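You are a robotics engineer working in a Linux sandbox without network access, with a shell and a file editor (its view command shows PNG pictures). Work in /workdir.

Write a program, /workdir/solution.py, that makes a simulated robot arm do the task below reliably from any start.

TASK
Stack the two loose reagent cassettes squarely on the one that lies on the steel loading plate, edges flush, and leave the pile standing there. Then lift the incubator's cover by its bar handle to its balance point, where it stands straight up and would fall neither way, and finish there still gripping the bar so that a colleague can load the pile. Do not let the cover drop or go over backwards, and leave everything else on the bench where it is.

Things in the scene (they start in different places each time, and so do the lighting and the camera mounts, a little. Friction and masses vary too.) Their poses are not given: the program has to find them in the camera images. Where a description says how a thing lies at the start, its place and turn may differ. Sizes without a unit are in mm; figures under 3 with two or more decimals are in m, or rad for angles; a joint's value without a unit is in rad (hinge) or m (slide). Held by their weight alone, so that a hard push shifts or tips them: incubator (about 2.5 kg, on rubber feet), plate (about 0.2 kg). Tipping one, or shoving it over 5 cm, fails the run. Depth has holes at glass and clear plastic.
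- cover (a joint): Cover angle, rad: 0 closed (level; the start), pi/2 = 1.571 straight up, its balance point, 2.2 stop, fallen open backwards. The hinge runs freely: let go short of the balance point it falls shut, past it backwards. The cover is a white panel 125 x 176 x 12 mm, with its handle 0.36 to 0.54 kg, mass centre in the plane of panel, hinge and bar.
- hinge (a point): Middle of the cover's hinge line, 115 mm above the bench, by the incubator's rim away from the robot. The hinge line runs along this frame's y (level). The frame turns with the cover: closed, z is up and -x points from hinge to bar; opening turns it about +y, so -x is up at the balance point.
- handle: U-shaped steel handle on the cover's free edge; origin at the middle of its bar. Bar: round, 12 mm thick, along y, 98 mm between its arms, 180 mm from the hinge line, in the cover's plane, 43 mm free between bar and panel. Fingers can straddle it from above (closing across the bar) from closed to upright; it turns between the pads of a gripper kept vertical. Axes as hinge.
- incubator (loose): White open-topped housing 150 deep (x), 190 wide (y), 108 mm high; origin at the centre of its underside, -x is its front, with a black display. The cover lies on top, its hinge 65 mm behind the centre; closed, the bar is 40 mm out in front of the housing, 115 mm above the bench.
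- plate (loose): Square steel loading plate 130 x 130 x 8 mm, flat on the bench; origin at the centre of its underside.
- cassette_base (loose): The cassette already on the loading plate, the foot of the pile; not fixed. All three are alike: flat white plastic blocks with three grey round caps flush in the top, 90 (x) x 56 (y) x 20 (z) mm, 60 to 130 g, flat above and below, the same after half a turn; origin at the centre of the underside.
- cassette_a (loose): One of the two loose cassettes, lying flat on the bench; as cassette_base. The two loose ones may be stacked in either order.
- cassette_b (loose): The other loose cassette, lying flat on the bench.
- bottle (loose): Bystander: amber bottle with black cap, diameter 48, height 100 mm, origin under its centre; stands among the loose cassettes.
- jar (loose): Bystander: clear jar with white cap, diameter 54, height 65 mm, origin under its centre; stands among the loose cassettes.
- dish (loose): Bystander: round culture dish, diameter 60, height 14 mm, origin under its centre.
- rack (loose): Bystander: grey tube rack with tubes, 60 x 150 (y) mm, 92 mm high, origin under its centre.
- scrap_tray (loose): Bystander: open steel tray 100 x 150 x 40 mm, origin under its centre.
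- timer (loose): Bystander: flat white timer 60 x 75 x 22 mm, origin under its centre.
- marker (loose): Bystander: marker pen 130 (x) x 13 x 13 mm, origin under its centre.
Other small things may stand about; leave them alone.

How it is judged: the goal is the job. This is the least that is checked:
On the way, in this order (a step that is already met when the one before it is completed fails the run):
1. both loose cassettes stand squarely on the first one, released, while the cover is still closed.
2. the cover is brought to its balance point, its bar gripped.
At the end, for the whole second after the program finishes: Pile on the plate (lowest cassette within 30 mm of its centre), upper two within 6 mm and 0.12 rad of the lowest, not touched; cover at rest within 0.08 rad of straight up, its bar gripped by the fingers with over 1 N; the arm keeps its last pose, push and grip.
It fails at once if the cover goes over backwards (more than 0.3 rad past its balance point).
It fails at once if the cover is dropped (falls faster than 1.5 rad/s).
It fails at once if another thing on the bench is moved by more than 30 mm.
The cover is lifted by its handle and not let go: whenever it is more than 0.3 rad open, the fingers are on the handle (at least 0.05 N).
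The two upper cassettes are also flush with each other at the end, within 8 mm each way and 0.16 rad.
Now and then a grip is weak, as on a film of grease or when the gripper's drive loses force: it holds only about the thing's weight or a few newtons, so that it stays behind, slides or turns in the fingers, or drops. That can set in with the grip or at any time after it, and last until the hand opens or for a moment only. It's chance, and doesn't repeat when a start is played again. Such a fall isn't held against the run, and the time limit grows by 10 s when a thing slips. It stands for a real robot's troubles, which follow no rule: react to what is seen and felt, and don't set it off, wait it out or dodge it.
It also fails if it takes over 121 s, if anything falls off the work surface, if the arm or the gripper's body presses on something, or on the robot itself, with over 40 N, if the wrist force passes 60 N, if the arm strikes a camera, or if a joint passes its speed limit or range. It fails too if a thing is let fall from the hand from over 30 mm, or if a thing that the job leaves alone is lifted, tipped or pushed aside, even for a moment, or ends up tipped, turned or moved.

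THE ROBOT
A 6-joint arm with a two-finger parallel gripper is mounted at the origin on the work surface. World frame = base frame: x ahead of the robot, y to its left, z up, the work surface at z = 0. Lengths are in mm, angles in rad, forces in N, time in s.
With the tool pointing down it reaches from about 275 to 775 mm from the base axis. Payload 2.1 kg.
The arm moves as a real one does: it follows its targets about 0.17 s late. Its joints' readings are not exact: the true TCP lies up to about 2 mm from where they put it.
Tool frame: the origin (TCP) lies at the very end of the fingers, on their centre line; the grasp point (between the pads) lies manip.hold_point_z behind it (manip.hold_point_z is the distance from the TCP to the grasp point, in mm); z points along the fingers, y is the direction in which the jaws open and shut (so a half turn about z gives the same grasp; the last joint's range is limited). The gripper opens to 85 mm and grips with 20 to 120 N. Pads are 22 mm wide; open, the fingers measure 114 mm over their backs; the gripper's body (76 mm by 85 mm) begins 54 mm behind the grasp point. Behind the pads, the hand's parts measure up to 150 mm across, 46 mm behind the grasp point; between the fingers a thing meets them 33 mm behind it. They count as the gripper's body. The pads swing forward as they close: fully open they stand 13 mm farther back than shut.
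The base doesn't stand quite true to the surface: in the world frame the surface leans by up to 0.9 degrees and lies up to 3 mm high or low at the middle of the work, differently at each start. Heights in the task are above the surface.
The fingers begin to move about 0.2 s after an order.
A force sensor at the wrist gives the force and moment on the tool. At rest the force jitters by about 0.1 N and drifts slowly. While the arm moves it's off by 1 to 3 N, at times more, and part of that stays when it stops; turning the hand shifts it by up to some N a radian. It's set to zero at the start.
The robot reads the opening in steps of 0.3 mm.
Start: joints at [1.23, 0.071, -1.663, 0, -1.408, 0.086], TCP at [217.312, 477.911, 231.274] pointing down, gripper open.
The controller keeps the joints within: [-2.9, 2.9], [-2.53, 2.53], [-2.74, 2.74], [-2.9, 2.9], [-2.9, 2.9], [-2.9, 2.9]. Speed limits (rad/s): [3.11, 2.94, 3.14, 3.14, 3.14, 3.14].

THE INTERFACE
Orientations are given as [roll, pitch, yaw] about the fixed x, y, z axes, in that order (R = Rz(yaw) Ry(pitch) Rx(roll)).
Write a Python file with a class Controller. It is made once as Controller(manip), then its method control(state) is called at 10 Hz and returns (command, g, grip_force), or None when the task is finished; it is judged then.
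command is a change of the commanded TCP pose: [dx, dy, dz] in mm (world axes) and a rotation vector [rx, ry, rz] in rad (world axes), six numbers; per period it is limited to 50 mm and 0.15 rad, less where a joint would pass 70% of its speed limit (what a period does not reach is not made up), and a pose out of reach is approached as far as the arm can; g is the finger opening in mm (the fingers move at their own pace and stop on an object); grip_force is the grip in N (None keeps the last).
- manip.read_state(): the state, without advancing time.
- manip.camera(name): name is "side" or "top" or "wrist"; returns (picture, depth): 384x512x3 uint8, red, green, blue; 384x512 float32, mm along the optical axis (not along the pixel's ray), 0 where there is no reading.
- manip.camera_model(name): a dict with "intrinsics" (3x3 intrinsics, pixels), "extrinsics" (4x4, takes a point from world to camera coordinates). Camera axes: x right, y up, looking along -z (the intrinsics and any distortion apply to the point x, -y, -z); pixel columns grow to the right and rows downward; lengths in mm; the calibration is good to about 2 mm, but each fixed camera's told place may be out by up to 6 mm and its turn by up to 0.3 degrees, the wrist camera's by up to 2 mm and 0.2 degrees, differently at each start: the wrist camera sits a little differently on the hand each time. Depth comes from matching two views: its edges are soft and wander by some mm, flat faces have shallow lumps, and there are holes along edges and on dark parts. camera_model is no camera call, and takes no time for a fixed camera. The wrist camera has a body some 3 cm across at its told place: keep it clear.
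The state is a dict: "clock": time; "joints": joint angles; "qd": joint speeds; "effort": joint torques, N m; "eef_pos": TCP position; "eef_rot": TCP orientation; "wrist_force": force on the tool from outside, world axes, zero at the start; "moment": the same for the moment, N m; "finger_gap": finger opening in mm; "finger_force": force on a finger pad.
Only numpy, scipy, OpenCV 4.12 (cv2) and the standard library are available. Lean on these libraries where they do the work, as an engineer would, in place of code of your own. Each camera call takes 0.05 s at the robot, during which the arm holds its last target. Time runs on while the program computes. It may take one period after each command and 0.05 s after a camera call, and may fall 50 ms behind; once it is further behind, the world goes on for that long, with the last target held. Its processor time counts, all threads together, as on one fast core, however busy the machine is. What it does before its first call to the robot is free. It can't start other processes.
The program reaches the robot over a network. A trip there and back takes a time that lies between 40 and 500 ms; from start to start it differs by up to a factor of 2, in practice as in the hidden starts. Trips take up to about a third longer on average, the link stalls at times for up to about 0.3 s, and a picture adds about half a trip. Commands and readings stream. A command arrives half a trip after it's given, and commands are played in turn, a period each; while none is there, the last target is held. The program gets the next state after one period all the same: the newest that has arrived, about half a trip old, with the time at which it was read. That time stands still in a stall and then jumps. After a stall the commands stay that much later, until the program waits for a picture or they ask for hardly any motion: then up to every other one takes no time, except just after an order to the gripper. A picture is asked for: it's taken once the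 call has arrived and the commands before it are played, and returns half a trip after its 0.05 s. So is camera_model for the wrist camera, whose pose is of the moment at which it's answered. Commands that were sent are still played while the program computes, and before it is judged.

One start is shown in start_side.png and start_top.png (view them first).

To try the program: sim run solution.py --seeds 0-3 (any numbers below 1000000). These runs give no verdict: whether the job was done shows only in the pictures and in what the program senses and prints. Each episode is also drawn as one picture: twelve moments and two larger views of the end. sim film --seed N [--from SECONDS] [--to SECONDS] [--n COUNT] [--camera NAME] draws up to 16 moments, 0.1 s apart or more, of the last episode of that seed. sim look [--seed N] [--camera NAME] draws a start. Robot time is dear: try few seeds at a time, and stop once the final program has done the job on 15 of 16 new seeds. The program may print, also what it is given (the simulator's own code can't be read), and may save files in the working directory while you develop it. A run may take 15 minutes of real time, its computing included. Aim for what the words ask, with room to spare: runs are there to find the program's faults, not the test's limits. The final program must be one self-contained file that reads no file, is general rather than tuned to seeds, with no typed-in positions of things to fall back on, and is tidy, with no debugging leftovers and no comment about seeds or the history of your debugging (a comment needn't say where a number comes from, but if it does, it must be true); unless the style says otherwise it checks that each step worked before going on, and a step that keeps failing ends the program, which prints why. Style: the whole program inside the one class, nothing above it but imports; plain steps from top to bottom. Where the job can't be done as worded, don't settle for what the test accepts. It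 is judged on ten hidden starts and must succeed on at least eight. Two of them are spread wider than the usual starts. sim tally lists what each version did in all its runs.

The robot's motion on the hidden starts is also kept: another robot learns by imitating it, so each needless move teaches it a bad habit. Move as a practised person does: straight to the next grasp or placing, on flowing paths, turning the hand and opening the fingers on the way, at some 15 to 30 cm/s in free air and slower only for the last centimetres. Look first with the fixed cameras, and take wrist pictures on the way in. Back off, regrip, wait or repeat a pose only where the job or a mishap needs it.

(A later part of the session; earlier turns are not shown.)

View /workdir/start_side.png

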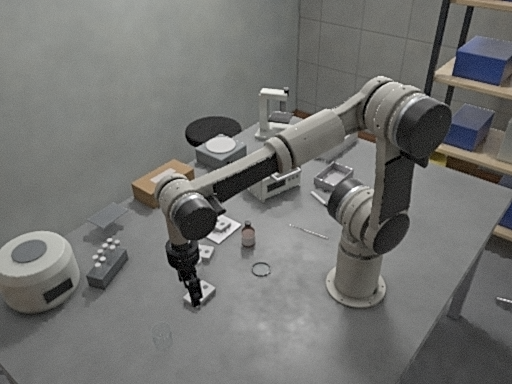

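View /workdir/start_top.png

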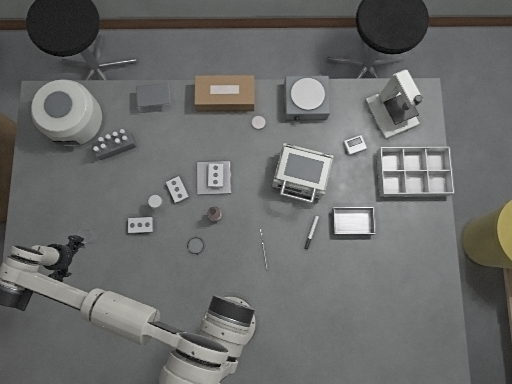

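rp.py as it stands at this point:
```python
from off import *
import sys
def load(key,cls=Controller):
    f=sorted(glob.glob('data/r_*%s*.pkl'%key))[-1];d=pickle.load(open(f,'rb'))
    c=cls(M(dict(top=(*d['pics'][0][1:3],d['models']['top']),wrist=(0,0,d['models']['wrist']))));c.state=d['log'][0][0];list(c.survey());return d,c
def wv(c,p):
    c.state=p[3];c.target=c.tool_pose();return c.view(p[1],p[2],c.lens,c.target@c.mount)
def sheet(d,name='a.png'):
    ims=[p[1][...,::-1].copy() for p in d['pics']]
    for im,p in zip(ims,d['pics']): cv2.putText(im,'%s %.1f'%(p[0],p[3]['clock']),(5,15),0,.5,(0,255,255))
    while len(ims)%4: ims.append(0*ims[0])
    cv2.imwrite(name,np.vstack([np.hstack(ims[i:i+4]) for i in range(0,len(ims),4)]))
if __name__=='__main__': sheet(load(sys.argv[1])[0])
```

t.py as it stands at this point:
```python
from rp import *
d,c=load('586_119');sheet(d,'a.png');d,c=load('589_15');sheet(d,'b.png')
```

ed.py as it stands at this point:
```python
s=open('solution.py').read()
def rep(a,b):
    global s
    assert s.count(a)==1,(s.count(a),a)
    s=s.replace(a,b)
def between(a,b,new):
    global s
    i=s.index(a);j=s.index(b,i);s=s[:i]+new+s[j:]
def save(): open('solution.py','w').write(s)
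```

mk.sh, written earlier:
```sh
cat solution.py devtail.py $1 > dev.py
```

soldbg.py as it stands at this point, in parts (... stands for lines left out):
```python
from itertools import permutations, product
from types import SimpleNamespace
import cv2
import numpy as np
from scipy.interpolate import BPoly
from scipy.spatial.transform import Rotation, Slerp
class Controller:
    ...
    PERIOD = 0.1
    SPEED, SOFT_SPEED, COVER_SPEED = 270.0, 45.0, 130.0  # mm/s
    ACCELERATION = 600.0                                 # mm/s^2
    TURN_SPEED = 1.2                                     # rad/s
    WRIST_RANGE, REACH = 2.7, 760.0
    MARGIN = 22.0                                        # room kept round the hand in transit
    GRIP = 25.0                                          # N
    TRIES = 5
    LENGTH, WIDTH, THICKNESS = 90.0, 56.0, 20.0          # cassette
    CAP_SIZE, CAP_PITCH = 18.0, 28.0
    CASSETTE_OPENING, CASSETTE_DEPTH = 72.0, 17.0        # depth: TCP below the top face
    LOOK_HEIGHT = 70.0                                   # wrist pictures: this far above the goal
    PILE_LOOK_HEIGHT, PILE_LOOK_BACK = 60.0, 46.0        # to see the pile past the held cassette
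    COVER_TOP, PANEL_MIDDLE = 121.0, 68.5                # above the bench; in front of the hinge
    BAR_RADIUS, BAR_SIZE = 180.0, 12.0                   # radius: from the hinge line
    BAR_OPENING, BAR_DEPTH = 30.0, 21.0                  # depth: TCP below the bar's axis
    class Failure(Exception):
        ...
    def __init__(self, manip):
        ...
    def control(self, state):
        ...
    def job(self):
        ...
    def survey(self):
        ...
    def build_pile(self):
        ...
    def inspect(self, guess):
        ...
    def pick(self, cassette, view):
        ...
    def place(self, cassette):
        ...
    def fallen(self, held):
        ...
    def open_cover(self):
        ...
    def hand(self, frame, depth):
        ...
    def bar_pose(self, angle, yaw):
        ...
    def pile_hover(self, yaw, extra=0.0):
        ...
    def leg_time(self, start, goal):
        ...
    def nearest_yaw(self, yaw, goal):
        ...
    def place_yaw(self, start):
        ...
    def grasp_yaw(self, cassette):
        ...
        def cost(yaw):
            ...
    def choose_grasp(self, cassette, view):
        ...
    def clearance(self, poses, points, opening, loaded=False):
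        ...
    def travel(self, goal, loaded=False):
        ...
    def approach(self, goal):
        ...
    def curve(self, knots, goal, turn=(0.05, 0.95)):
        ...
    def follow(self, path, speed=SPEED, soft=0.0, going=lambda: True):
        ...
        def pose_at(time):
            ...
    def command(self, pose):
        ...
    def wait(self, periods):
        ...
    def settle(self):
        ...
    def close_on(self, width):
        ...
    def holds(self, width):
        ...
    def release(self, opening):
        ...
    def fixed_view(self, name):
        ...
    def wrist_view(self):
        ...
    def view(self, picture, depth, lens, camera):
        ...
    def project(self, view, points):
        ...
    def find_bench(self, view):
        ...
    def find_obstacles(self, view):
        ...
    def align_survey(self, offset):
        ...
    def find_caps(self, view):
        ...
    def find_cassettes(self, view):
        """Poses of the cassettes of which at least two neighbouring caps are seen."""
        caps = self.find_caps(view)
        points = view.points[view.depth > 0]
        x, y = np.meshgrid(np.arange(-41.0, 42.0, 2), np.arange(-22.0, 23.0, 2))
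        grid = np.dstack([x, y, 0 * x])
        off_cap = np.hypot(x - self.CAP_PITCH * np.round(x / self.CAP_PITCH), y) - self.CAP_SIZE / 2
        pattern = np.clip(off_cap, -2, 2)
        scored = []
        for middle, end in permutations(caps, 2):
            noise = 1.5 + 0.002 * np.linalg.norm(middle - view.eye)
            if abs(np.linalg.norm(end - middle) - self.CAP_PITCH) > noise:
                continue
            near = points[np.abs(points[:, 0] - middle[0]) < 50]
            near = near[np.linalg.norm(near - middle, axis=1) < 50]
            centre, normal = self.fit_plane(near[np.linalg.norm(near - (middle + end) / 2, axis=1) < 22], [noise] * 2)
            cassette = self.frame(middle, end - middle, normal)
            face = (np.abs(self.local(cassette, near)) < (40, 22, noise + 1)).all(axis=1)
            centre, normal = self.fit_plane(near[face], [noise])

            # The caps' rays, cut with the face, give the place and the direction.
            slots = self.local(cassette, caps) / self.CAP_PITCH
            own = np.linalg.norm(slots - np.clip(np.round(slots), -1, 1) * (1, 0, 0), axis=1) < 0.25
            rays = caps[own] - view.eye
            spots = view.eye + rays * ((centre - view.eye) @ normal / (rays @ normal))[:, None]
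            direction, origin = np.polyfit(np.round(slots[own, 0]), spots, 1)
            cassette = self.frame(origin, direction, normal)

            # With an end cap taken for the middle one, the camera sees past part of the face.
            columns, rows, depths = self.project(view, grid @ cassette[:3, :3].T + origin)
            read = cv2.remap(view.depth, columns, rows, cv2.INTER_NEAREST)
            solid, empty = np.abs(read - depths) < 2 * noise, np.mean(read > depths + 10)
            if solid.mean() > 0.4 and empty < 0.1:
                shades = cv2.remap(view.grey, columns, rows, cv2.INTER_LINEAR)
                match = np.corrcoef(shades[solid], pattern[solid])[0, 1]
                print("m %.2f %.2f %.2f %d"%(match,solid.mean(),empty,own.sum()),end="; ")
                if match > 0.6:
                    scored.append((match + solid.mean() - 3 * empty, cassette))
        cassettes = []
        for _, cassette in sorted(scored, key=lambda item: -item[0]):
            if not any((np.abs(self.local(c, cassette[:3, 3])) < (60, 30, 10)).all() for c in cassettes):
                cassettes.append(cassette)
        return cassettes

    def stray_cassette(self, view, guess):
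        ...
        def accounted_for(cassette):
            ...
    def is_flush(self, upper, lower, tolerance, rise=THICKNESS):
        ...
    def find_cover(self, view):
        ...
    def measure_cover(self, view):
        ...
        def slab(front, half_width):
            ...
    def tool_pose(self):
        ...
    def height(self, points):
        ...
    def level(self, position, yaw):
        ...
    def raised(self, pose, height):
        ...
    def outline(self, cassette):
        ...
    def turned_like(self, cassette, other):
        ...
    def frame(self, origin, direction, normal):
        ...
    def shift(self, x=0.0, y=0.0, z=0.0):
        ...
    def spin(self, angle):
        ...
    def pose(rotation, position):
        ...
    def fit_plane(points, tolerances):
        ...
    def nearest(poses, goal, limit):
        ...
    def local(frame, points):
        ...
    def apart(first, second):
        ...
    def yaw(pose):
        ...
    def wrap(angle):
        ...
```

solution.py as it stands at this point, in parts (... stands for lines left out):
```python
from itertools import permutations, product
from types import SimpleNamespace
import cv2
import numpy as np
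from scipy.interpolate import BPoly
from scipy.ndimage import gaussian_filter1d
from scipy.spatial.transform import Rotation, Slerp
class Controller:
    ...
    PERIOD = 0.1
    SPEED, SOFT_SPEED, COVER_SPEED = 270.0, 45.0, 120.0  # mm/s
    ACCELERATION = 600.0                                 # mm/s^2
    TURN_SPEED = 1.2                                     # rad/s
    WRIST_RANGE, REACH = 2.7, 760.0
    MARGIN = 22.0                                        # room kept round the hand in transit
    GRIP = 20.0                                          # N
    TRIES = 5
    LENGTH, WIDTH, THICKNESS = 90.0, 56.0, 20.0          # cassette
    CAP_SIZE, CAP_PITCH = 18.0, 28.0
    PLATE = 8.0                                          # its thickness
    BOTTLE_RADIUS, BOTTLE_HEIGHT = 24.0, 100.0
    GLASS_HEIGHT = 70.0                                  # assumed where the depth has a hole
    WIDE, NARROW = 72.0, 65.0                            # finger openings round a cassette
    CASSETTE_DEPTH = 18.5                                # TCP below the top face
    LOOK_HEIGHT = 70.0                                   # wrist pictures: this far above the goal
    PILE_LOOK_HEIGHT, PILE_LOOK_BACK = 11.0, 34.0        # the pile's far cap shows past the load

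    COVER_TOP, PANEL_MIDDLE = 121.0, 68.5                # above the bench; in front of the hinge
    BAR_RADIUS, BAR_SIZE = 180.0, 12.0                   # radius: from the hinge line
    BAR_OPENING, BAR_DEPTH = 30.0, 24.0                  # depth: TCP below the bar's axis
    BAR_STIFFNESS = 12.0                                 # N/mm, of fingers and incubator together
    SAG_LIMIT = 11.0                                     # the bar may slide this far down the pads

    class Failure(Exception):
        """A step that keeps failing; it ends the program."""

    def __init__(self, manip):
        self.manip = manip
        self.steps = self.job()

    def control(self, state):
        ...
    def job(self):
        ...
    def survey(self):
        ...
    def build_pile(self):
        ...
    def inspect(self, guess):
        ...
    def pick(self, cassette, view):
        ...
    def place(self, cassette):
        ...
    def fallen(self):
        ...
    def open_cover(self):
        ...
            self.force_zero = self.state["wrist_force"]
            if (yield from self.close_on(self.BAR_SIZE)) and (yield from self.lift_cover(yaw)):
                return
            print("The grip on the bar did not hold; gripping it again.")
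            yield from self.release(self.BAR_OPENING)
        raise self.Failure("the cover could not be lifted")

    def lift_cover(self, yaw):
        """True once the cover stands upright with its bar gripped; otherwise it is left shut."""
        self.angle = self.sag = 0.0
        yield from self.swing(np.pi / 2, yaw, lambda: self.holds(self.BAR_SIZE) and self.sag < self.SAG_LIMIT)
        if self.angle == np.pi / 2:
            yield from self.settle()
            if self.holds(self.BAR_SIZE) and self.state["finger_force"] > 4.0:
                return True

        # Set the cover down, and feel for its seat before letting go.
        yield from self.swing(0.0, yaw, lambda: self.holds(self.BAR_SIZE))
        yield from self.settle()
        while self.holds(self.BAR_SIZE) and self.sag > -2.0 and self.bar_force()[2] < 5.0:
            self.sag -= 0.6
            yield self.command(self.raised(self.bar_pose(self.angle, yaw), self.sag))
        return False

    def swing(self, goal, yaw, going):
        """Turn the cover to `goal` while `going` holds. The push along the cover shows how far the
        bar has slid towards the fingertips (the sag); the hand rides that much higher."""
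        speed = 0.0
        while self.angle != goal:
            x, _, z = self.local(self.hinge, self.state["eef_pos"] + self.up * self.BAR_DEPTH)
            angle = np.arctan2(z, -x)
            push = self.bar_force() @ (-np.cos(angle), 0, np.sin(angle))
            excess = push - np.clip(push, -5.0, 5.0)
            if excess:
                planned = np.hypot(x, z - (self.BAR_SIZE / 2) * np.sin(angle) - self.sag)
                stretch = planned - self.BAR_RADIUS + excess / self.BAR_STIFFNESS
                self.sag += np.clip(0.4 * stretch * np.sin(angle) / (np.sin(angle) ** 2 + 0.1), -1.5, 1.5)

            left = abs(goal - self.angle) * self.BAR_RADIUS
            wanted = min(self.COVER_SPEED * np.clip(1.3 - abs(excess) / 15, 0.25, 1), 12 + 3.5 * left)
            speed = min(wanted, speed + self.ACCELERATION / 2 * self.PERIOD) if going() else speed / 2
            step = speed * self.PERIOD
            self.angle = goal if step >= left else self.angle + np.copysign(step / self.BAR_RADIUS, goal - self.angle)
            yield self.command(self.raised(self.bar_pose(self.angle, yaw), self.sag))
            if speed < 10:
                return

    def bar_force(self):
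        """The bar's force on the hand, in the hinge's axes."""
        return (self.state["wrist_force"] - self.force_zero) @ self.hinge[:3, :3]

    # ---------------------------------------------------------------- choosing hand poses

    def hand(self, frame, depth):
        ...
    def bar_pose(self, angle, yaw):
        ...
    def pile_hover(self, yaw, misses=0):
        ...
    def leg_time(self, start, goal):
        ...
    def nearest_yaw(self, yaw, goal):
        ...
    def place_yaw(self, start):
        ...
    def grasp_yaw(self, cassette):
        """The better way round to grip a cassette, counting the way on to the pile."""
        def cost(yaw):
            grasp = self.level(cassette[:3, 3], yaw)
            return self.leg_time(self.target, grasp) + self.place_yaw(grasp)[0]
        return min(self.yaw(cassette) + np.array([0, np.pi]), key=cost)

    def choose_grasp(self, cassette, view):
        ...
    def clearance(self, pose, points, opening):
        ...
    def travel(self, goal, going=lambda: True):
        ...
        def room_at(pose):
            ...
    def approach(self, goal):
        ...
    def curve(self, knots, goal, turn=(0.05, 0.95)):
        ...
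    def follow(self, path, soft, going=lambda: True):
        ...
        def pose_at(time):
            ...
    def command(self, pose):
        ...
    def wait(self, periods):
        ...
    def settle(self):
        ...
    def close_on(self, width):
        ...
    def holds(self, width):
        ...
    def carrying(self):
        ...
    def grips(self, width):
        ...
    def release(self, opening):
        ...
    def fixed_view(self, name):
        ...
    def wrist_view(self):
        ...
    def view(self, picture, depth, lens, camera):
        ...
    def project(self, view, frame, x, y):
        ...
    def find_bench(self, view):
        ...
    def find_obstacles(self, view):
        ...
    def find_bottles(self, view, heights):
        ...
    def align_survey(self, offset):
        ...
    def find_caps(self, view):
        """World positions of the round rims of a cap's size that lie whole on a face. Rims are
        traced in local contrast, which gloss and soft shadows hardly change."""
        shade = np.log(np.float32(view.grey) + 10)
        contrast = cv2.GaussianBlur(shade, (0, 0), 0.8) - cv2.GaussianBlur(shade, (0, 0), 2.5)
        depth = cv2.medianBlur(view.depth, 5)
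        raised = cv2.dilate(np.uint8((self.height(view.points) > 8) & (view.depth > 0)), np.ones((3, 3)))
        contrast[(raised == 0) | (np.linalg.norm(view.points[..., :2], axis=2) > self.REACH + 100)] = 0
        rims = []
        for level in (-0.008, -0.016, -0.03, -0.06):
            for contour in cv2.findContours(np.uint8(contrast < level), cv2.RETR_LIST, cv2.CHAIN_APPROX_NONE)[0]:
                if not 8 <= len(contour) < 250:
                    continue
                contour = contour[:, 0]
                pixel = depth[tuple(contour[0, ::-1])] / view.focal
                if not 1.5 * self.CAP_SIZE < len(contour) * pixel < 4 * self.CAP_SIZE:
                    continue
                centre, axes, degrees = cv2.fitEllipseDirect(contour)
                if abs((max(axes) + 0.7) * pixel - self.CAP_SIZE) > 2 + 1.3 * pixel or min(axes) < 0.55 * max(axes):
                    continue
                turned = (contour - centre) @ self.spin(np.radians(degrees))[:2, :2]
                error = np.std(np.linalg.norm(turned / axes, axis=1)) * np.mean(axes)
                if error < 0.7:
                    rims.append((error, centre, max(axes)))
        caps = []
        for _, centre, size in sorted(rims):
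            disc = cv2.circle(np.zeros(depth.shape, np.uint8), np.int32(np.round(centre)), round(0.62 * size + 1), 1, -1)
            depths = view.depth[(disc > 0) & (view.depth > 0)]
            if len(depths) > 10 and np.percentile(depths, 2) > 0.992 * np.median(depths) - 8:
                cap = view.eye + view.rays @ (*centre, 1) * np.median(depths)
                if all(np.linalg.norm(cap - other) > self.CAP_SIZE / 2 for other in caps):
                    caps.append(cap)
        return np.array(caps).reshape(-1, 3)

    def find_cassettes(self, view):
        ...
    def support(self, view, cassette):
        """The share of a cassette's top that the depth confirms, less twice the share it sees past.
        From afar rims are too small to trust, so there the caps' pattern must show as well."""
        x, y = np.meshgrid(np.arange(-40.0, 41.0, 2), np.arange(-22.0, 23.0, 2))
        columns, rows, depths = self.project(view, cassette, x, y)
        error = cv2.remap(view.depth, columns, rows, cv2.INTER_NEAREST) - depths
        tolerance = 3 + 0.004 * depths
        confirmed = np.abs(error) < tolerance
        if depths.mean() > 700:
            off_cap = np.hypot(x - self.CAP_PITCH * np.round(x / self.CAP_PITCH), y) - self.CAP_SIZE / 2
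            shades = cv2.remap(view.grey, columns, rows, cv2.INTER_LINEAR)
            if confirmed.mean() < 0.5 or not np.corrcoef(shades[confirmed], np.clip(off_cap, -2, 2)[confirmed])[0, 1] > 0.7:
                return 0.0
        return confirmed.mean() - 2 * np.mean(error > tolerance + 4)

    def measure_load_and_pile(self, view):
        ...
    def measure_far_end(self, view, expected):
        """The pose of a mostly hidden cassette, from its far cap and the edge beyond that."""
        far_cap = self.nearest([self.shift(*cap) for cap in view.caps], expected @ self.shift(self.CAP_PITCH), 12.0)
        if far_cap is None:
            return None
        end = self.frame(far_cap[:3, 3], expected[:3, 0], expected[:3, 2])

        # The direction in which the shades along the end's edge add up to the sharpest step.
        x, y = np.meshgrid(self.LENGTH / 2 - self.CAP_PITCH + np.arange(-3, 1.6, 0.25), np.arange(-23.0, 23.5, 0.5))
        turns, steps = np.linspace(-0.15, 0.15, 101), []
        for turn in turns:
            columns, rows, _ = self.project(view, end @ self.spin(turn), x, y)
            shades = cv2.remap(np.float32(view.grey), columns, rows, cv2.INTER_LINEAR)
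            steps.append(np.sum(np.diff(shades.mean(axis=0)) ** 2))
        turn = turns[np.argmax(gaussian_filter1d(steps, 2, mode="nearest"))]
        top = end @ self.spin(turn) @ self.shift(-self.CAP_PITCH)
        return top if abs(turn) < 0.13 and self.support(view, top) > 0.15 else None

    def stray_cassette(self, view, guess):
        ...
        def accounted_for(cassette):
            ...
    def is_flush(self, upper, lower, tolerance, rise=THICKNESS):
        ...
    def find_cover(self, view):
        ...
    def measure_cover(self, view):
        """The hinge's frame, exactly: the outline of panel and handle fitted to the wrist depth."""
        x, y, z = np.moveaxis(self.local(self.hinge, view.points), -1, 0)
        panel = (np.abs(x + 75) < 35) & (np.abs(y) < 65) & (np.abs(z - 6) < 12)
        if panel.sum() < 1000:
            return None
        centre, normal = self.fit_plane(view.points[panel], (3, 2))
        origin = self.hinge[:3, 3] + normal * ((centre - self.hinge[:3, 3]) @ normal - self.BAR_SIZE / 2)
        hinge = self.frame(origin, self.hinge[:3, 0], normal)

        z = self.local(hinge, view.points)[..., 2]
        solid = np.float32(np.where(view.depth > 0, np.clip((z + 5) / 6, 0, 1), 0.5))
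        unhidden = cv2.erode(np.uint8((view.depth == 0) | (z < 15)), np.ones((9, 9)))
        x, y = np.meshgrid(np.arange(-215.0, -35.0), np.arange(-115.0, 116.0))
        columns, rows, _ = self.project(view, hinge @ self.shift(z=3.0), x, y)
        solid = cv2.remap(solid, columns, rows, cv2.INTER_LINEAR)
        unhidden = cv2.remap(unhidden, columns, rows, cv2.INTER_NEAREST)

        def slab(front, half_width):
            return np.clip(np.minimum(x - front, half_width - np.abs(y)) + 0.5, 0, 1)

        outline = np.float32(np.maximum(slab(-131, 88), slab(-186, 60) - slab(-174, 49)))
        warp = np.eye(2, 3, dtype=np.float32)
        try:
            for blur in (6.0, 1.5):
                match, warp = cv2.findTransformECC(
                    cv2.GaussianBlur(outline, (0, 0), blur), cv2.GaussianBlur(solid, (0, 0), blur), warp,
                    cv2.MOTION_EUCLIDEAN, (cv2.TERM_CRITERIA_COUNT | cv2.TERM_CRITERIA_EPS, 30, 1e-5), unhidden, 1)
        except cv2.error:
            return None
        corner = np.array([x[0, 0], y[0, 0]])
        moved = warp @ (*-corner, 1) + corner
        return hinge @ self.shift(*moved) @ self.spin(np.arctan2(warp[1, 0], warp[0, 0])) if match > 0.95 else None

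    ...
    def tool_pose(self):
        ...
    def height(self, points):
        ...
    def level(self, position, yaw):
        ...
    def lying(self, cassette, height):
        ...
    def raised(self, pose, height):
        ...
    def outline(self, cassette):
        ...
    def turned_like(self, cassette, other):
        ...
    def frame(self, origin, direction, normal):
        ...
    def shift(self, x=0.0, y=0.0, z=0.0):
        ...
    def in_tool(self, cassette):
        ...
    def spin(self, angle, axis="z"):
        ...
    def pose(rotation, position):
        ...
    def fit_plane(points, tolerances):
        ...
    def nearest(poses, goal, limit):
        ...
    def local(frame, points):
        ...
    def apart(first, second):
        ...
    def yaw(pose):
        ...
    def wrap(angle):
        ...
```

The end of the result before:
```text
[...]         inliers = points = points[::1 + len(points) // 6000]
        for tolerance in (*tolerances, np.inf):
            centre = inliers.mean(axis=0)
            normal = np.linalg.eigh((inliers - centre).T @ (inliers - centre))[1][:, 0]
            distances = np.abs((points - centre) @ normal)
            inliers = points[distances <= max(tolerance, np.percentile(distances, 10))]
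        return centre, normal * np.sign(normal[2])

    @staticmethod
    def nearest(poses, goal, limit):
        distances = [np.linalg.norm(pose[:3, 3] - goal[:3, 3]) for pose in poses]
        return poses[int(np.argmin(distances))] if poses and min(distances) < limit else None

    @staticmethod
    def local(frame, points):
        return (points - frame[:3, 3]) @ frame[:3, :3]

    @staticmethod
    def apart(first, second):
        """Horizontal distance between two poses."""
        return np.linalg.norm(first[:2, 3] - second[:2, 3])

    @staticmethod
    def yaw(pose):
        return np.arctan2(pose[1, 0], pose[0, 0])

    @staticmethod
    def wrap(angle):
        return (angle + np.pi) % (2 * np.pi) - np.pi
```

```bash
cd /workdir; cat > t.py <<'E'
from rp import *
rows=[];rng=np.random.default_rng(0)
def tops():
    for f in sorted(glob.glob('data/s_*.pkl')):
        d=pickle.load(open(f,'rb'));c=Controller(M(d));c.state=d['st'];list(c.survey());yield c
    for f in sorted(glob.glob('data/r_*.pkl')):
        if 'none' not in f: yield load(f[7:-4])[1]
for c in tops():
    v=c.fixed_view('top');P=v.points[v.depth>0];H=c.height(P);r=[]
    for q in c.pile+c.loose:
        L=abs(c.local(q,P));out=np.maximum(L[:,0]-45,L[:,1]-28);R=np.hypot(L[:,0],L[:,1])
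        face=np.median(H[out<-6]);ring=np.median(H[(out>8)&(R<65)]);far=np.median(H[(R>100)&(R<150)&(H<12)])
        r.append((face,face-far,face+ring-2*far,face+ring))
    rows.append(np.array(r)[0]-np.array(r)[1:])
A=np.vstack(rows);print(A.mean(0),A.std(0),A.mean(0)/A.std(0),A.min(0))
for k in ('669_182','679_152','707_4','589_15','687_52'):
    d,c=load(k);p=d['pics'][-4];v=wv(c,p);H=d['hinge'];res=[]
    for i in range(12):
        c.hinge=H@c.shift(-130)@c.shift(*rng.uniform(-20,20,2),rng.uniform(-7,7))@c.spin(rng.uniform(-.2,.2))@c.shift(130);h=c.measure_cover(v)
        res.append(None if h is None else '%.1f/%.0f'%(np.linalg.norm(c.local(H,(h@c.shift(-180))[:3,3])-(-180,0,0)),1000*c.wrap(c.yaw(h)-c.yaw(H))))
    print(k,res)
E
python3 t.py
```

```text
[ 7.24   7.403 14.139 13.814] [1.659 1.728 2.971 2.709] [4.364 4.285 4.758 5.1  ] [3.715 3.781 9.079 9.186]
669_182 ['1.2/-0', '1.2/0', '1.2/-0', '1.2/0', '1.2/0', '1.3/-1', '1.2/0', '1.2/-0', '1.3/-1', '1.2/0', '1.2/-0', '1.2/0']
679_152 ['0.3/2', '0.2/-1', '0.1/0', '0.1/-0', '0.2/-1', '0.2/-0', '0.1/-0', '0.2/-1', '0.2/-1', '0.2/-1', '0.3/-0', '0.4/0']
707_4 ['1.1/-1', '1.0/-0', '1.0/0', '1.1/-1', '1.0/-1', '1.0/-0', '1.0/-1', '1.0/-1', '1.1/-1', '1.0/-0', '1.0/-0', '1.0/-0']
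589_15 ['0.1/0', '0.2/2', '0.4/4', '0.2/-1', '0.2/-0', '0.2/-1', '0.3/-1', '0.3/2', '0.2/-1', '0.2/-1', '0.2/-1', '0.1/-1']
687_52 ['0.5/-0', '0.6/-1', '0.5/-2', '0.5/-2', '0.5/-1', '0.6/-1', '0.5/-1', '0.6/-1', '0.6/-1', '0.5/-2', '0.5/-0', '0.5/-2']
```

```bash
cd /workdir; python3 - <<'E'
from ed import *
import ed
rep("""            return self.leg_time(self.target, grasp) + self.place_yaw(grasp)[0]
""","""            cramped = self.clearance(self.hand(grasp, self.CASSETTE_DEPTH), self.obstacles, self.NARROW) < 10
            return self.leg_time(self.target, grasp) + self.place_yaw(grasp)[0] + 2.0 * cramped
""")
rep("counting the way on to the pile.","counting the way on to the pile and the camera's room.")
rep("    BAR_RADIUS, BAR_SIZE = 180.0, 12.0                   # radius: from the hinge line","    ARC_RADIUS, BAR_SIZE = 180.0, 12.0                   # hinge line to bar; the bar's thickness")
ed.s=ed.s.replace("BAR_RADIUS","ARC_RADIUS")
rep("""        turns, steps = np.linspace(-0.15, 0.15, 101), []
""","""        grey, turns, steps = np.float32(view.grey), np.linspace(-0.15, 0.15, 101), []
""")
rep("cv2.remap(np.float32(view.grey), columns","cv2.remap(grey, columns")
rep("""            if confirmed.mean() < 0.5 or not np.corrcoef(shades[confirmed], np.clip(off_cap, -2, 2)[confirmed])[0, 1] > 0.7:
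""","""            pattern = np.clip(off_cap, -2, 2)
            if not (confirmed.mean() > 0.5 and np.corrcoef(shades[confirmed], pattern[confirmed])[0, 1] > 0.7):
""")
rep("""            disc = cv2.circle(np.zeros(depth.shape, np.uint8), np.int32(np.round(centre)), round(0.62 * size + 1), 1, -1)
""","""            disc = np.zeros(depth.shape, np.uint8)
            cv2.circle(disc, (round(centre[0]), round(centre[1])), round(0.62 * size + 1), 1, -1)
""")
rep("if match > 0.95 else","if match > 0.92 else")
save()
E
cat > rig2.py <<'E'

Logged = Controller
class Controller(Logged):
    SAG_LIMIT=5.
    def __init__(s,m):
        Logged.__init__(s,m); s.done=set(); s.high=0
    def bar_pose(s,a,y): return s.raised(Logged.bar_pose(s,a,y),s.high)
    def measure_cover(s,v):
        if 'bar' not in s.done: s.done.add('bar'); s.high=12
        return Logged.measure_cover(s,v)
    def swing(s,goal,yaw,going):
        for c in Logged.swing(s,goal,yaw,going):
            s.high=max(0,s.high-6); yield c
    def is_flush(s,u,l,tol,rise=20.):
        if rise==0 and 'pile' not in s.done and s.base0[1]<0: s.done.add('pile'); return False
        return Logged.is_flush(s,u,l,tol,rise)
E
sh mk.sh rig2.py; sim run dev.py --seeds 109,124
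```

```text
seed 109: stopped at 43.55 s: the force at the wrist passed 60 N (43.55 s, 0.75 s of it while the program computed)
  peaks (forces smoothed over 0.04 s; joint_speed as a share of its limit): {'wrist_N': 60.39, 'joint_speed': 0.49}
  printed:
    8.6 held [  0.11   0.   -19.  ] [999.99   4.92  -0.34] pile (array([31.27,  1.69, 14.11]), array([-2.35, -1.81, -1.53]), -0.012)
    11.2 flush 20.0 True [-0.46 -0.29 20.49] mrad [ 2.47  1.31 -1.34]
    18.6 held [ -0.04   0.   -18.17] [1000.      0.52   -0.46] pile (array([34.13, -0.13, 13.31]), array([ 0.07, -0.08, -0.45]), -0.003)
    The pile has been disturbed; putting this cassette back to set it right.
    23.9 flush 20.0 True [-0.19 -0.26 20.34] mrad [4.78 2.21 0.59]
    31.3 held [  0.01   0.   -17.91] [1000.      1.33    0.42] pile (array([33.75,  0.02, 13.45]), array([-0.22, -0.19, -0.26]), -0.003)
    34.0 flush 20.0 True [-0.18  0.03 20.22] mrad [-1.76 -2.12  2.63]
    40.6 swing angle 1.12 sag 6.3
    43.2 swing angle 0.00 sag 5.4
seed 124: stopped at 27.97 s: the force at the wrist passed 60 N (27.97 s, 0.56 s of it while the program computed)
  peaks (forces smoothed over 0.04 s; joint_speed as a share of its limit): {'wrist_N': 60.0, 'joint_speed': 0.42}
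  printed:
    7.2 held [ -0.21   0.   -19.22] [1000.     -1.45   -0.71] pile (array([33.22,  0.48, 12.  ]), array([-0.86, -0.28,  0.13]), -0.015)
    9.8 flush 20.0 True [ 0.02 -0.38 19.9 ] mrad [ 0.28  4.69 -2.03]
    grasp [-17.9    0.   -18.24] 72.0 lean 0.25
    16.3 held [-22.43   0.   -12.61] [ 969.29   -3.6  -245.9 ] pile (array([12.52,  0.23, 30.07]), array([ 0.24, -0.03, -0.4 ]), -0.0)
    19.2 flush 20.0 True [ 0.2  -0.73 19.47] mrad [-1.49  1.13 -0.03]
    25.6 swing angle 0.82 sag 6.6
    27.3 swing angle 0.00 sag 6.4
seed 109 drawn, picture: /workdir/pics/film_27_109.png
seed 124 drawn, picture: /workdir/pics/film_27_124.png
2 run
```

```bash
cd /workdir; python3 - <<'E'
from ed import *
between("    SAG_LIMIT","\n    class Failure","")
rep("= 30.0, 24.0 ","= 30.0, 28.0 ")
between("    def lift_cover(","    def bar_force",'''    def lift_cover(self, yaw):
        """True once the cover stands upright with its bar gripped; otherwise it is left shut."""
        self.angle = self.sag = 0.0
        yield from self.swing(np.pi / 2, yaw)
        if self.holds(self.BAR_SIZE) and self.state["finger_force"] > 2.0:
            return True

        # Set the cover down. The bar may have slid in the pads, so feel for the seat before letting go.
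        yield from self.swing(self.BAR_DEPTH / self.ARC_RADIUS, yaw)
        while self.holds(self.BAR_SIZE) and self.bar_force()[2] < 9.0 and self.angle * self.ARC_RADIUS + self.sag > -2:
            self.angle -= 0.6 / self.ARC_RADIUS
            yield self.command(self.raised(self.bar_pose(self.angle, yaw), self.sag))
        return False

    def swing(self, goal, yaw):
        """Turn the cover to `goal`, braking if the bar is lost. The push along the cover shows how
        far the bar has slid towards the fingertips (the sag); the hand rides that much higher."""
        speed = 0.0
        while self.angle != goal:
            x, _, z = self.local(self.hinge, self.state["eef_pos"] + self.up * self.BAR_DEPTH)
            angle = np.arctan2(z, -x)
            push = self.bar_force() @ (-np.cos(angle), 0, np.sin(angle))
            excess = push - np.clip(push, -5.0, 5.0)
            if excess:
                yielded = np.hypot(x, z - self.BAR_SIZE / 2 * np.sin(angle) - self.sag) - self.ARC_RADIUS
                misfit = yielded + excess / self.BAR_STIFFNESS
                self.sag += np.clip(0.4 * misfit * np.sin(angle) / (np.sin(angle) ** 2 + 0.1), -1.5, 1.5)

            left = abs(goal - self.angle) * self.ARC_RADIUS
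            wanted = min(self.COVER_SPEED * np.clip(1.3 - abs(excess) / 15, 0.25, 1), 12 + 3.5 * left)
            speed = min(wanted, speed + self.ACCELERATION / 2 * self.PERIOD) if self.holds(self.BAR_SIZE) else speed / 2
            if speed < 10:
                return
            step = speed * self.PERIOD
            self.angle = goal if step >= left else self.angle + np.copysign(step / self.ARC_RADIUS, goal - self.angle)
            yield self.command(self.raised(self.bar_pose(self.angle, yaw), self.sag))
        yield from self.settle()

''')
save()
E
cat > rig2.py <<'E'

Logged = Controller
class Controller(Logged):
    def __init__(s,m):
        Logged.__init__(s,m); s.done=set(); s.high=0
    def bar_pose(s,a,y): return s.raised(Logged.bar_pose(s,a,y),s.high)
    def measure_cover(s,v):
        if 'bar' not in s.done: s.done.add('bar'); s.high=12*(s.base0[1]<0)
        return Logged.measure_cover(s,v)
    def swing(s,goal,yaw):
        for c in Logged.swing(s,goal,yaw):
            s.high=max(0,s.high-6); yield c
        if 'weak' not in s.done: s.done.add('weak'); s.state=dict(s.state,finger_force=1.)
    def command(s,p):
        c=Logged.command(s,p)
        if 'weak' in s.done and s.angle<.4 and s.opening==0 and 'x' not in s.done: print('%.1f'%s.state['clock'],'%.3f %.1f'%(s.angle,s.sag),s.local(s.hinge,s.state['eef_pos'])+(0,0,28),s.bar_force())
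        if 'weak' in s.done and s.opening>0: s.done.add('x')
        return c
E
sh mk.sh rig2.py; sim run dev.py --seeds 109,124
```

```text
seed 109: ran (46.21 s, 0.69 s of it while the program computed)
  peaks (forces smoothed over 0.04 s; joint_speed as a share of its limit): {'wrist_N': 33.45, 'joint_speed': 0.49}
  printed:
    8.7 held [  0.14   0.   -19.01] [999.99   4.16  -0.87] pile (array([31.35,  1.59, 14.04]), array([-2.34, -1.75, -1.63]), -0.012)
    11.4 flush 20.0 True [-0.27 -0.3  20.67] mrad [3.88 0.38 0.  ]
    18.9 held [  0.16   0.   -18.11] [1000.     -0.28   -0.86] pile (array([33.95, -0.18, 13.57]), array([-0.07, -0.04, -0.6 ]), -0.003)
    21.6 flush 20.0 True [-0.05 -0.02 20.44] mrad [-0.58  0.73  0.99]
    30.0 swing angle 1.57 sag 8.5
    31.9 0.337 9.1 [-123.26   -0.32  144.45] [-1.19  0.17  1.19]
    32.0 0.271 9.1 [-134.37   -0.45  132.56] [-1.38  0.62  0.3 ]
    32.1 0.224 9.1 [-141.94   -0.55  123.  ] [-0.16 -0.74 -0.55]
    32.2 0.193 9.1 [-148.82   -0.64  112.94] [-0.21  1.15 -0.55]
    32.3 0.173 9.1 [-154.93   -0.72  102.43] [ 1.77 -0.69 -3.01]
    32.4 0.160 8.5 [-159.95   -0.78   92.36] [ 5.19 -2.16 -3.04]
    32.5 0.156 7.7 [-165.01   -0.87   80.05] [ 6.36 -3.04 -2.24]
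    32.6 0.156 7.7 [-168.64   -0.85   69.6 ] [ 5.53 -1.54 -4.08]
    32.7 0.156 7.7 [-171.11   -0.78   61.96] [ 7.51 -0.56 -2.75]
    32.8 0.156 7.7 [-173.9    -0.71   51.24] [ 9.34 -0.18 -1.64]
    32.9 0.156 7.7 [-175.03   -0.71   45.8 ] [ 9.12 -0.22 -1.8 ]
    33.0 0.156 7.7 [-175.49   -0.72   42.54] [ 9.21  0.18 -1.42]
    33.1 0.156 7.7 [-175.84   -0.73   39.29] [ 9.42  0.9  -2.08]
    33.2 swing angle 0.16 sag 7.7
    33.2 0.152 7.7 [-175.96   -0.74   38.09] [ 9.46  0.34 -2.12]
    33.3 0.149 7.7 [-175.98   -0.75   37.62] [ 9.44  0.45 -1.61]
    33.4 0.146 7.7 [-175.99   -0.75   37.55] [ 9.27  0.81 -1.54]
    33.5 0.142 7.7 [-175.98   -0.74   37.53] [ 9.15  0.35 -1.29]
    33.6 0.139 7.7 [-175.97   -0.75   37.53] [ 8.91  0.51 -1.43]
    33.7 0.136 7.7 [-176.02   -0.74   37.28] [ 8.9   0.31 -1.08]
    33.8 0.132 7.7 [-176.06   -0.75   36.76] [ 9.31  0.55 -1.5 ]
    33.9 0.129 7.7 [-176.1    -0.76   36.25] [ 9.83  0.1  -0.77]
    34.0 0.126 7.7 [-176.15   -0.76   35.75] [ 9.68  0.66 -1.13]
    34.1 0.122 7.7 [-176.19   -0.77   35.21] [ 9.36  0.48 -1.35]
    34.2 0.119 7.7 [-176.25   -0.77   34.46] [ 9.95  0.53 -1.21]
    34.3 0.116 7.7 [-176.28   -0.77   33.81] [10.37  0.87 -1.04]
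    34.4 0.112 7.7 [-176.41   -0.77   33.2 ] [ 9.51  0.35 -0.73]
    34.5 0.109 7.7 [-176.65   -0.75   32.47] [ 9.47  0.68 -1.18]
    34.5 0.106 7.7 [-176.66   -0.75   32.17] [ 9.91  0.48 -0.87]
    34.7 0.102 7.7 [-176.72   -0.75   31.32] [10.14  0.72 -1.31]
    34.8 0.099 7.7 [-176.74   -0.76   30.93] [10.23  0.76 -0.7 ]
    34.9 0.096 7.7 [-176.78   -0.76   30.18] [ 9.93  0.69 -0.63]
    35.0 0.092 7.7 [-176.8    -0.76   29.58] [10.14  0.49 -1.06]
    35.1 0.089 7.7 [-176.84   -0.76   28.93] [10.31  0.53 -1.43]
    35.1 0.086 7.7 [-176.85   -0.77   28.57] [10.32  0.64 -1.19]
    35.3 0.082 7.7 [-176.86   -0.77   27.78] [10.12  0.57 -0.62]
    35.4 0.079 7.7 [-177.15   -0.74   27.11] [ 8.63  0.04 -1.12]
    35.5 0.076 7.7 [-177.2    -0.75   26.52] [ 9.39  0.83 -0.67]
    35.6 0.072 7.7 [-177.22   -0.76   25.88] [ 9.96  0.7  -0.53]
    35.7 0.069 7.7 [-177.23   -0.76   25.22] [ 9.69  1.1  -0.6 ]
    35.8 0.066 7.7 [-177.25   -0.77   24.63] [ 9.86  1.21 -0.71]
    35.9 0.062 7.7 [-177.25   -0.77   24.08] [10.33  1.34 -0.89]
    36.0 0.059 7.7 [-177.26   -0.78   23.58] [9.24 1.79 4.79]
    The grip on the bar did not hold; gripping it again.
    43.2 swing angle 1.57 sag -2.7
    Done: the pile stands flush and the cover is held upright.
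    /workdir/data/r_1799221296_716_-14.pkl end t=43.2 [-1.5   6.98 -0.17] 11.055 21.878702044487
seed 124: ran (44.7 s, 0.46 s of it while the program computed)
  peaks (forces smoothed over 0.04 s; joint_speed as a share of its limit): {'wrist_N': 13.22, 'joint_speed': 0.43}
  printed:
    7.2 held [ -0.17   0.   -19.22] [1000.     -1.38    0.41] pile (array([33.23,  0.38, 12.05]), array([-0.77, -0.25,  0.23]), -0.015)
    9.8 flush 20.0 True [ 0.11 -0.5  19.96] mrad [-1.27  4.17 -1.17]
    grasp [-17.9    0.   -13.24] 65.0 lean 0.25
    16.2 held [-21.28   0.    -7.5 ] [ 969.21   -4.15 -246.22] pile (array([13.73,  0.12, 34.89]), array([ 0.23,  0.09, -0.35]), -0.0)
    19.0 flush 20.0 True [ 0.1  -0.84 18.95] mrad [-1.41  0.85 -0.48]
    27.1 swing angle 1.57 sag -2.7
    29.0 0.337 -3.4 [-133.94   -0.81  122.65] [-1.34  2.39  3.54]
    29.1 0.271 -2.7 [-144.32   -0.84  109.85] [-4.    2.84  4.16]
    29.2 0.224 -2.7 [-151.38   -0.85   99.63] [-3.2   2.39  4.06]
    29.3 0.193 -1.9 [-157.28   -0.87   89.84] [-5.92  2.08  4.43]
    29.4 0.173 -1.2 [-163.49   -0.88   77.81] [-6.15  2.27  4.48]
    29.5 0.160 -0.5 [-167.31   -0.88   69.23] [-8.69  4.12  4.87]
    29.6 0.156 0.2 [-172.05   -0.91   56.6 ] [-6.4   2.89  3.39]
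    29.7 0.156 0.2 [-174.11   -0.9    50.06] [-7.2   4.67  4.42]
    29.8 0.156 0.2 [-176.84   -0.87   39.9 ] [-5.69  2.03  1.54]
    29.9 0.156 0.2 [-177.79   -0.87   35.66] [-5.4   1.08  1.61]
    30.0 0.156 0.2 [-178.33   -0.87   33.07] [-5.19  1.81  1.6 ]
    30.1 swing angle 0.16 sag 0.2
    30.1 0.152 0.2 [-178.6    -0.88   31.71] [-5.19  3.06  1.83]
    30.2 0.149 0.2 [-178.69   -0.89   31.16] [-4.8   2.6   1.81]
    30.3 0.146 0.2 [-178.7    -0.88   31.07] [-4.64  2.57  1.68]
    30.4 0.142 0.2 [-178.71   -0.89   31.03] [-4.53  2.57  1.48]
    30.5 0.139 0.2 [-178.72   -0.89   31.  ] [-4.91  2.7   1.67]
    30.6 0.136 0.2 [-178.77   -0.89   30.68] [-4.94  2.8   1.73]
    30.7 0.132 0.2 [-178.85   -0.88   30.22] [-4.97  2.65  2.06]
    30.8 0.129 0.2 [-178.97   -0.89   29.57] [-5.27  2.74  2.27]
    30.9 0.126 0.2 [-179.07   -0.88   29.01] [-5.39  3.13  2.41]
    31.0 0.122 0.2 [-179.14   -0.88   28.59] [-5.21  2.56  1.39]
    31.0 0.119 0.2 [-179.14   -0.88   28.59] [-5.21  2.56  1.39]
    31.2 0.116 0.2 [-179.38   -0.88   27.14] [-5.29  2.89  1.91]
    31.3 0.112 0.2 [-179.47   -0.87   26.59] [-5.77  2.69  2.09]
    31.4 0.109 0.2 [-179.58   -0.87   25.91] [-5.89  2.82  1.88]
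    31.5 0.106 0.2 [-179.66   -0.87   25.4 ] [-6.18  2.76  1.8 ]
    31.6 0.102 0.2 [-179.76   -0.87   24.74] [-5.94  2.57  1.35]
    31.7 0.099 0.2 [-179.85   -0.87   24.12] [-6.11  2.74  0.98]
    31.8 0.096 0.2 [-179.94   -0.86   23.53] [-6.52  2.27  1.45]
    31.9 0.092 0.2 [-180.03   -0.86   22.91] [-6.9   2.42  1.63]
    32.0 0.089 0.2 [-180.11   -0.86   22.3 ] [-6.75  2.52  1.96]
    32.1 0.086 0.2 [-180.19   -0.86   21.72] [-6.82  2.27  1.72]
    32.2 0.082 0.2 [-180.27   -0.86   21.18] [-7.02  2.37  1.6 ]
    32.3 0.079 0.2 [-180.37   -0.86   20.41] [-6.88  2.25  1.38]
    32.4 0.076 0.2 [-180.45   -0.86   19.74] [-6.8   2.68  1.27]
    32.5 0.072 0.2 [-180.53   -0.86   19.15] [-7.26  2.83  0.99]
    32.6 0.069 0.2 [-180.6    -0.86   18.53] [-7.26  2.24  1.83]
    32.7 0.066 0.2 [-180.67   -0.86   17.86] [-7.58  2.39  1.34]
    32.8 0.062 0.2 [-180.74   -0.86   17.29] [-7.43  2.3   0.99]
    32.9 0.059 0.2 [-180.81   -0.85   16.63] [-7.82  2.39  1.26]
    33.0 0.056 0.2 [-180.87   -0.85   16.17] [-7.31  2.11  1.56]
    33.1 0.052 0.2 [-180.93   -0.85   15.46] [-7.7   2.08  1.13]
    33.2 0.049 0.2 [-181.01   -0.86   14.81] [-7.82  2.13  1.18]
    33.3 0.046 0.2 [-181.07   -0.86   14.08] [-7.91  2.53  1.29]
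    33.4 0.042 0.2 [-181.12   -0.86   13.51] [-7.61  2.97  0.91]
    33.5 0.039 0.2 [-181.19   -0.86   12.84] [-7.83  2.33  0.45]
    33.6 0.036 0.2 [-181.24   -0.86   12.34] [-8.12  1.95  1.39]
    33.7 0.032 0.2 [-181.29   -0.85   11.56] [-8.19  2.01  1.37]
    33.8 0.029 0.2 [-181.32   -0.84   11.19] [-8.42  1.79  0.93]
    33.9 0.026 0.2 [-181.39   -0.85   10.31] [-8.51  2.46  0.34]
    34.0 0.022 0.2 [-181.43   -0.85    9.67] [-8.03  2.77  1.38]
    34.1 0.019 0.2 [-181.48   -0.85    9.05] [-8.65  2.36  1.33]
    34.2 0.016 0.2 [-181.51   -0.85    8.54] [-8.9   2.43  1.31]
    34.3 0.012 0.2 [-181.56   -0.84    7.77] [-9.21  2.13  0.93]
    34.4 0.009 0.2 [-181.59   -0.85    7.21] [-9.16  2.47  0.88]
    34.5 0.006 0.2 [-181.62   -0.84    6.63] [-8.99  2.23  0.94]
    34.6 0.002 0.2 [-181.55   -0.92    5.97] [-7.59  1.47  0.68]
    34.7 -0.001 0.2 [-181.5    -0.95    5.6 ] [-8.03  1.39  1.07]
    34.8 -0.004 0.2 [-181.54   -0.95    4.72] [-8.51  1.95  0.97]
    34.9 -0.008 0.2 [-181.56   -0.94    4.2 ] [-9.04  1.8   0.51]
    35.0 -0.011 0.2 [-181.6    -0.95    3.46] [-8.59  2.22  0.04]
    35.1 -0.014 0.2 [-181.62   -0.94    2.87] [-8.58  2.35  0.24]
    The grip on the bar did not hold; gripping it again.
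    42.0 swing angle 1.57 sag 1.5
    Done: the pile stands flush and the cover is held upright.
    /workdir/data/r_1799221295_696_213.pkl end t=42.0 [-3.21  3.36 -4.38] 11.055 19.74302351474762
seed 109 drawn, picture: /workdir/pics/film_29_109.png
seed 124 drawn, picture: /workdir/pics/film_29_124.png
2 run
```

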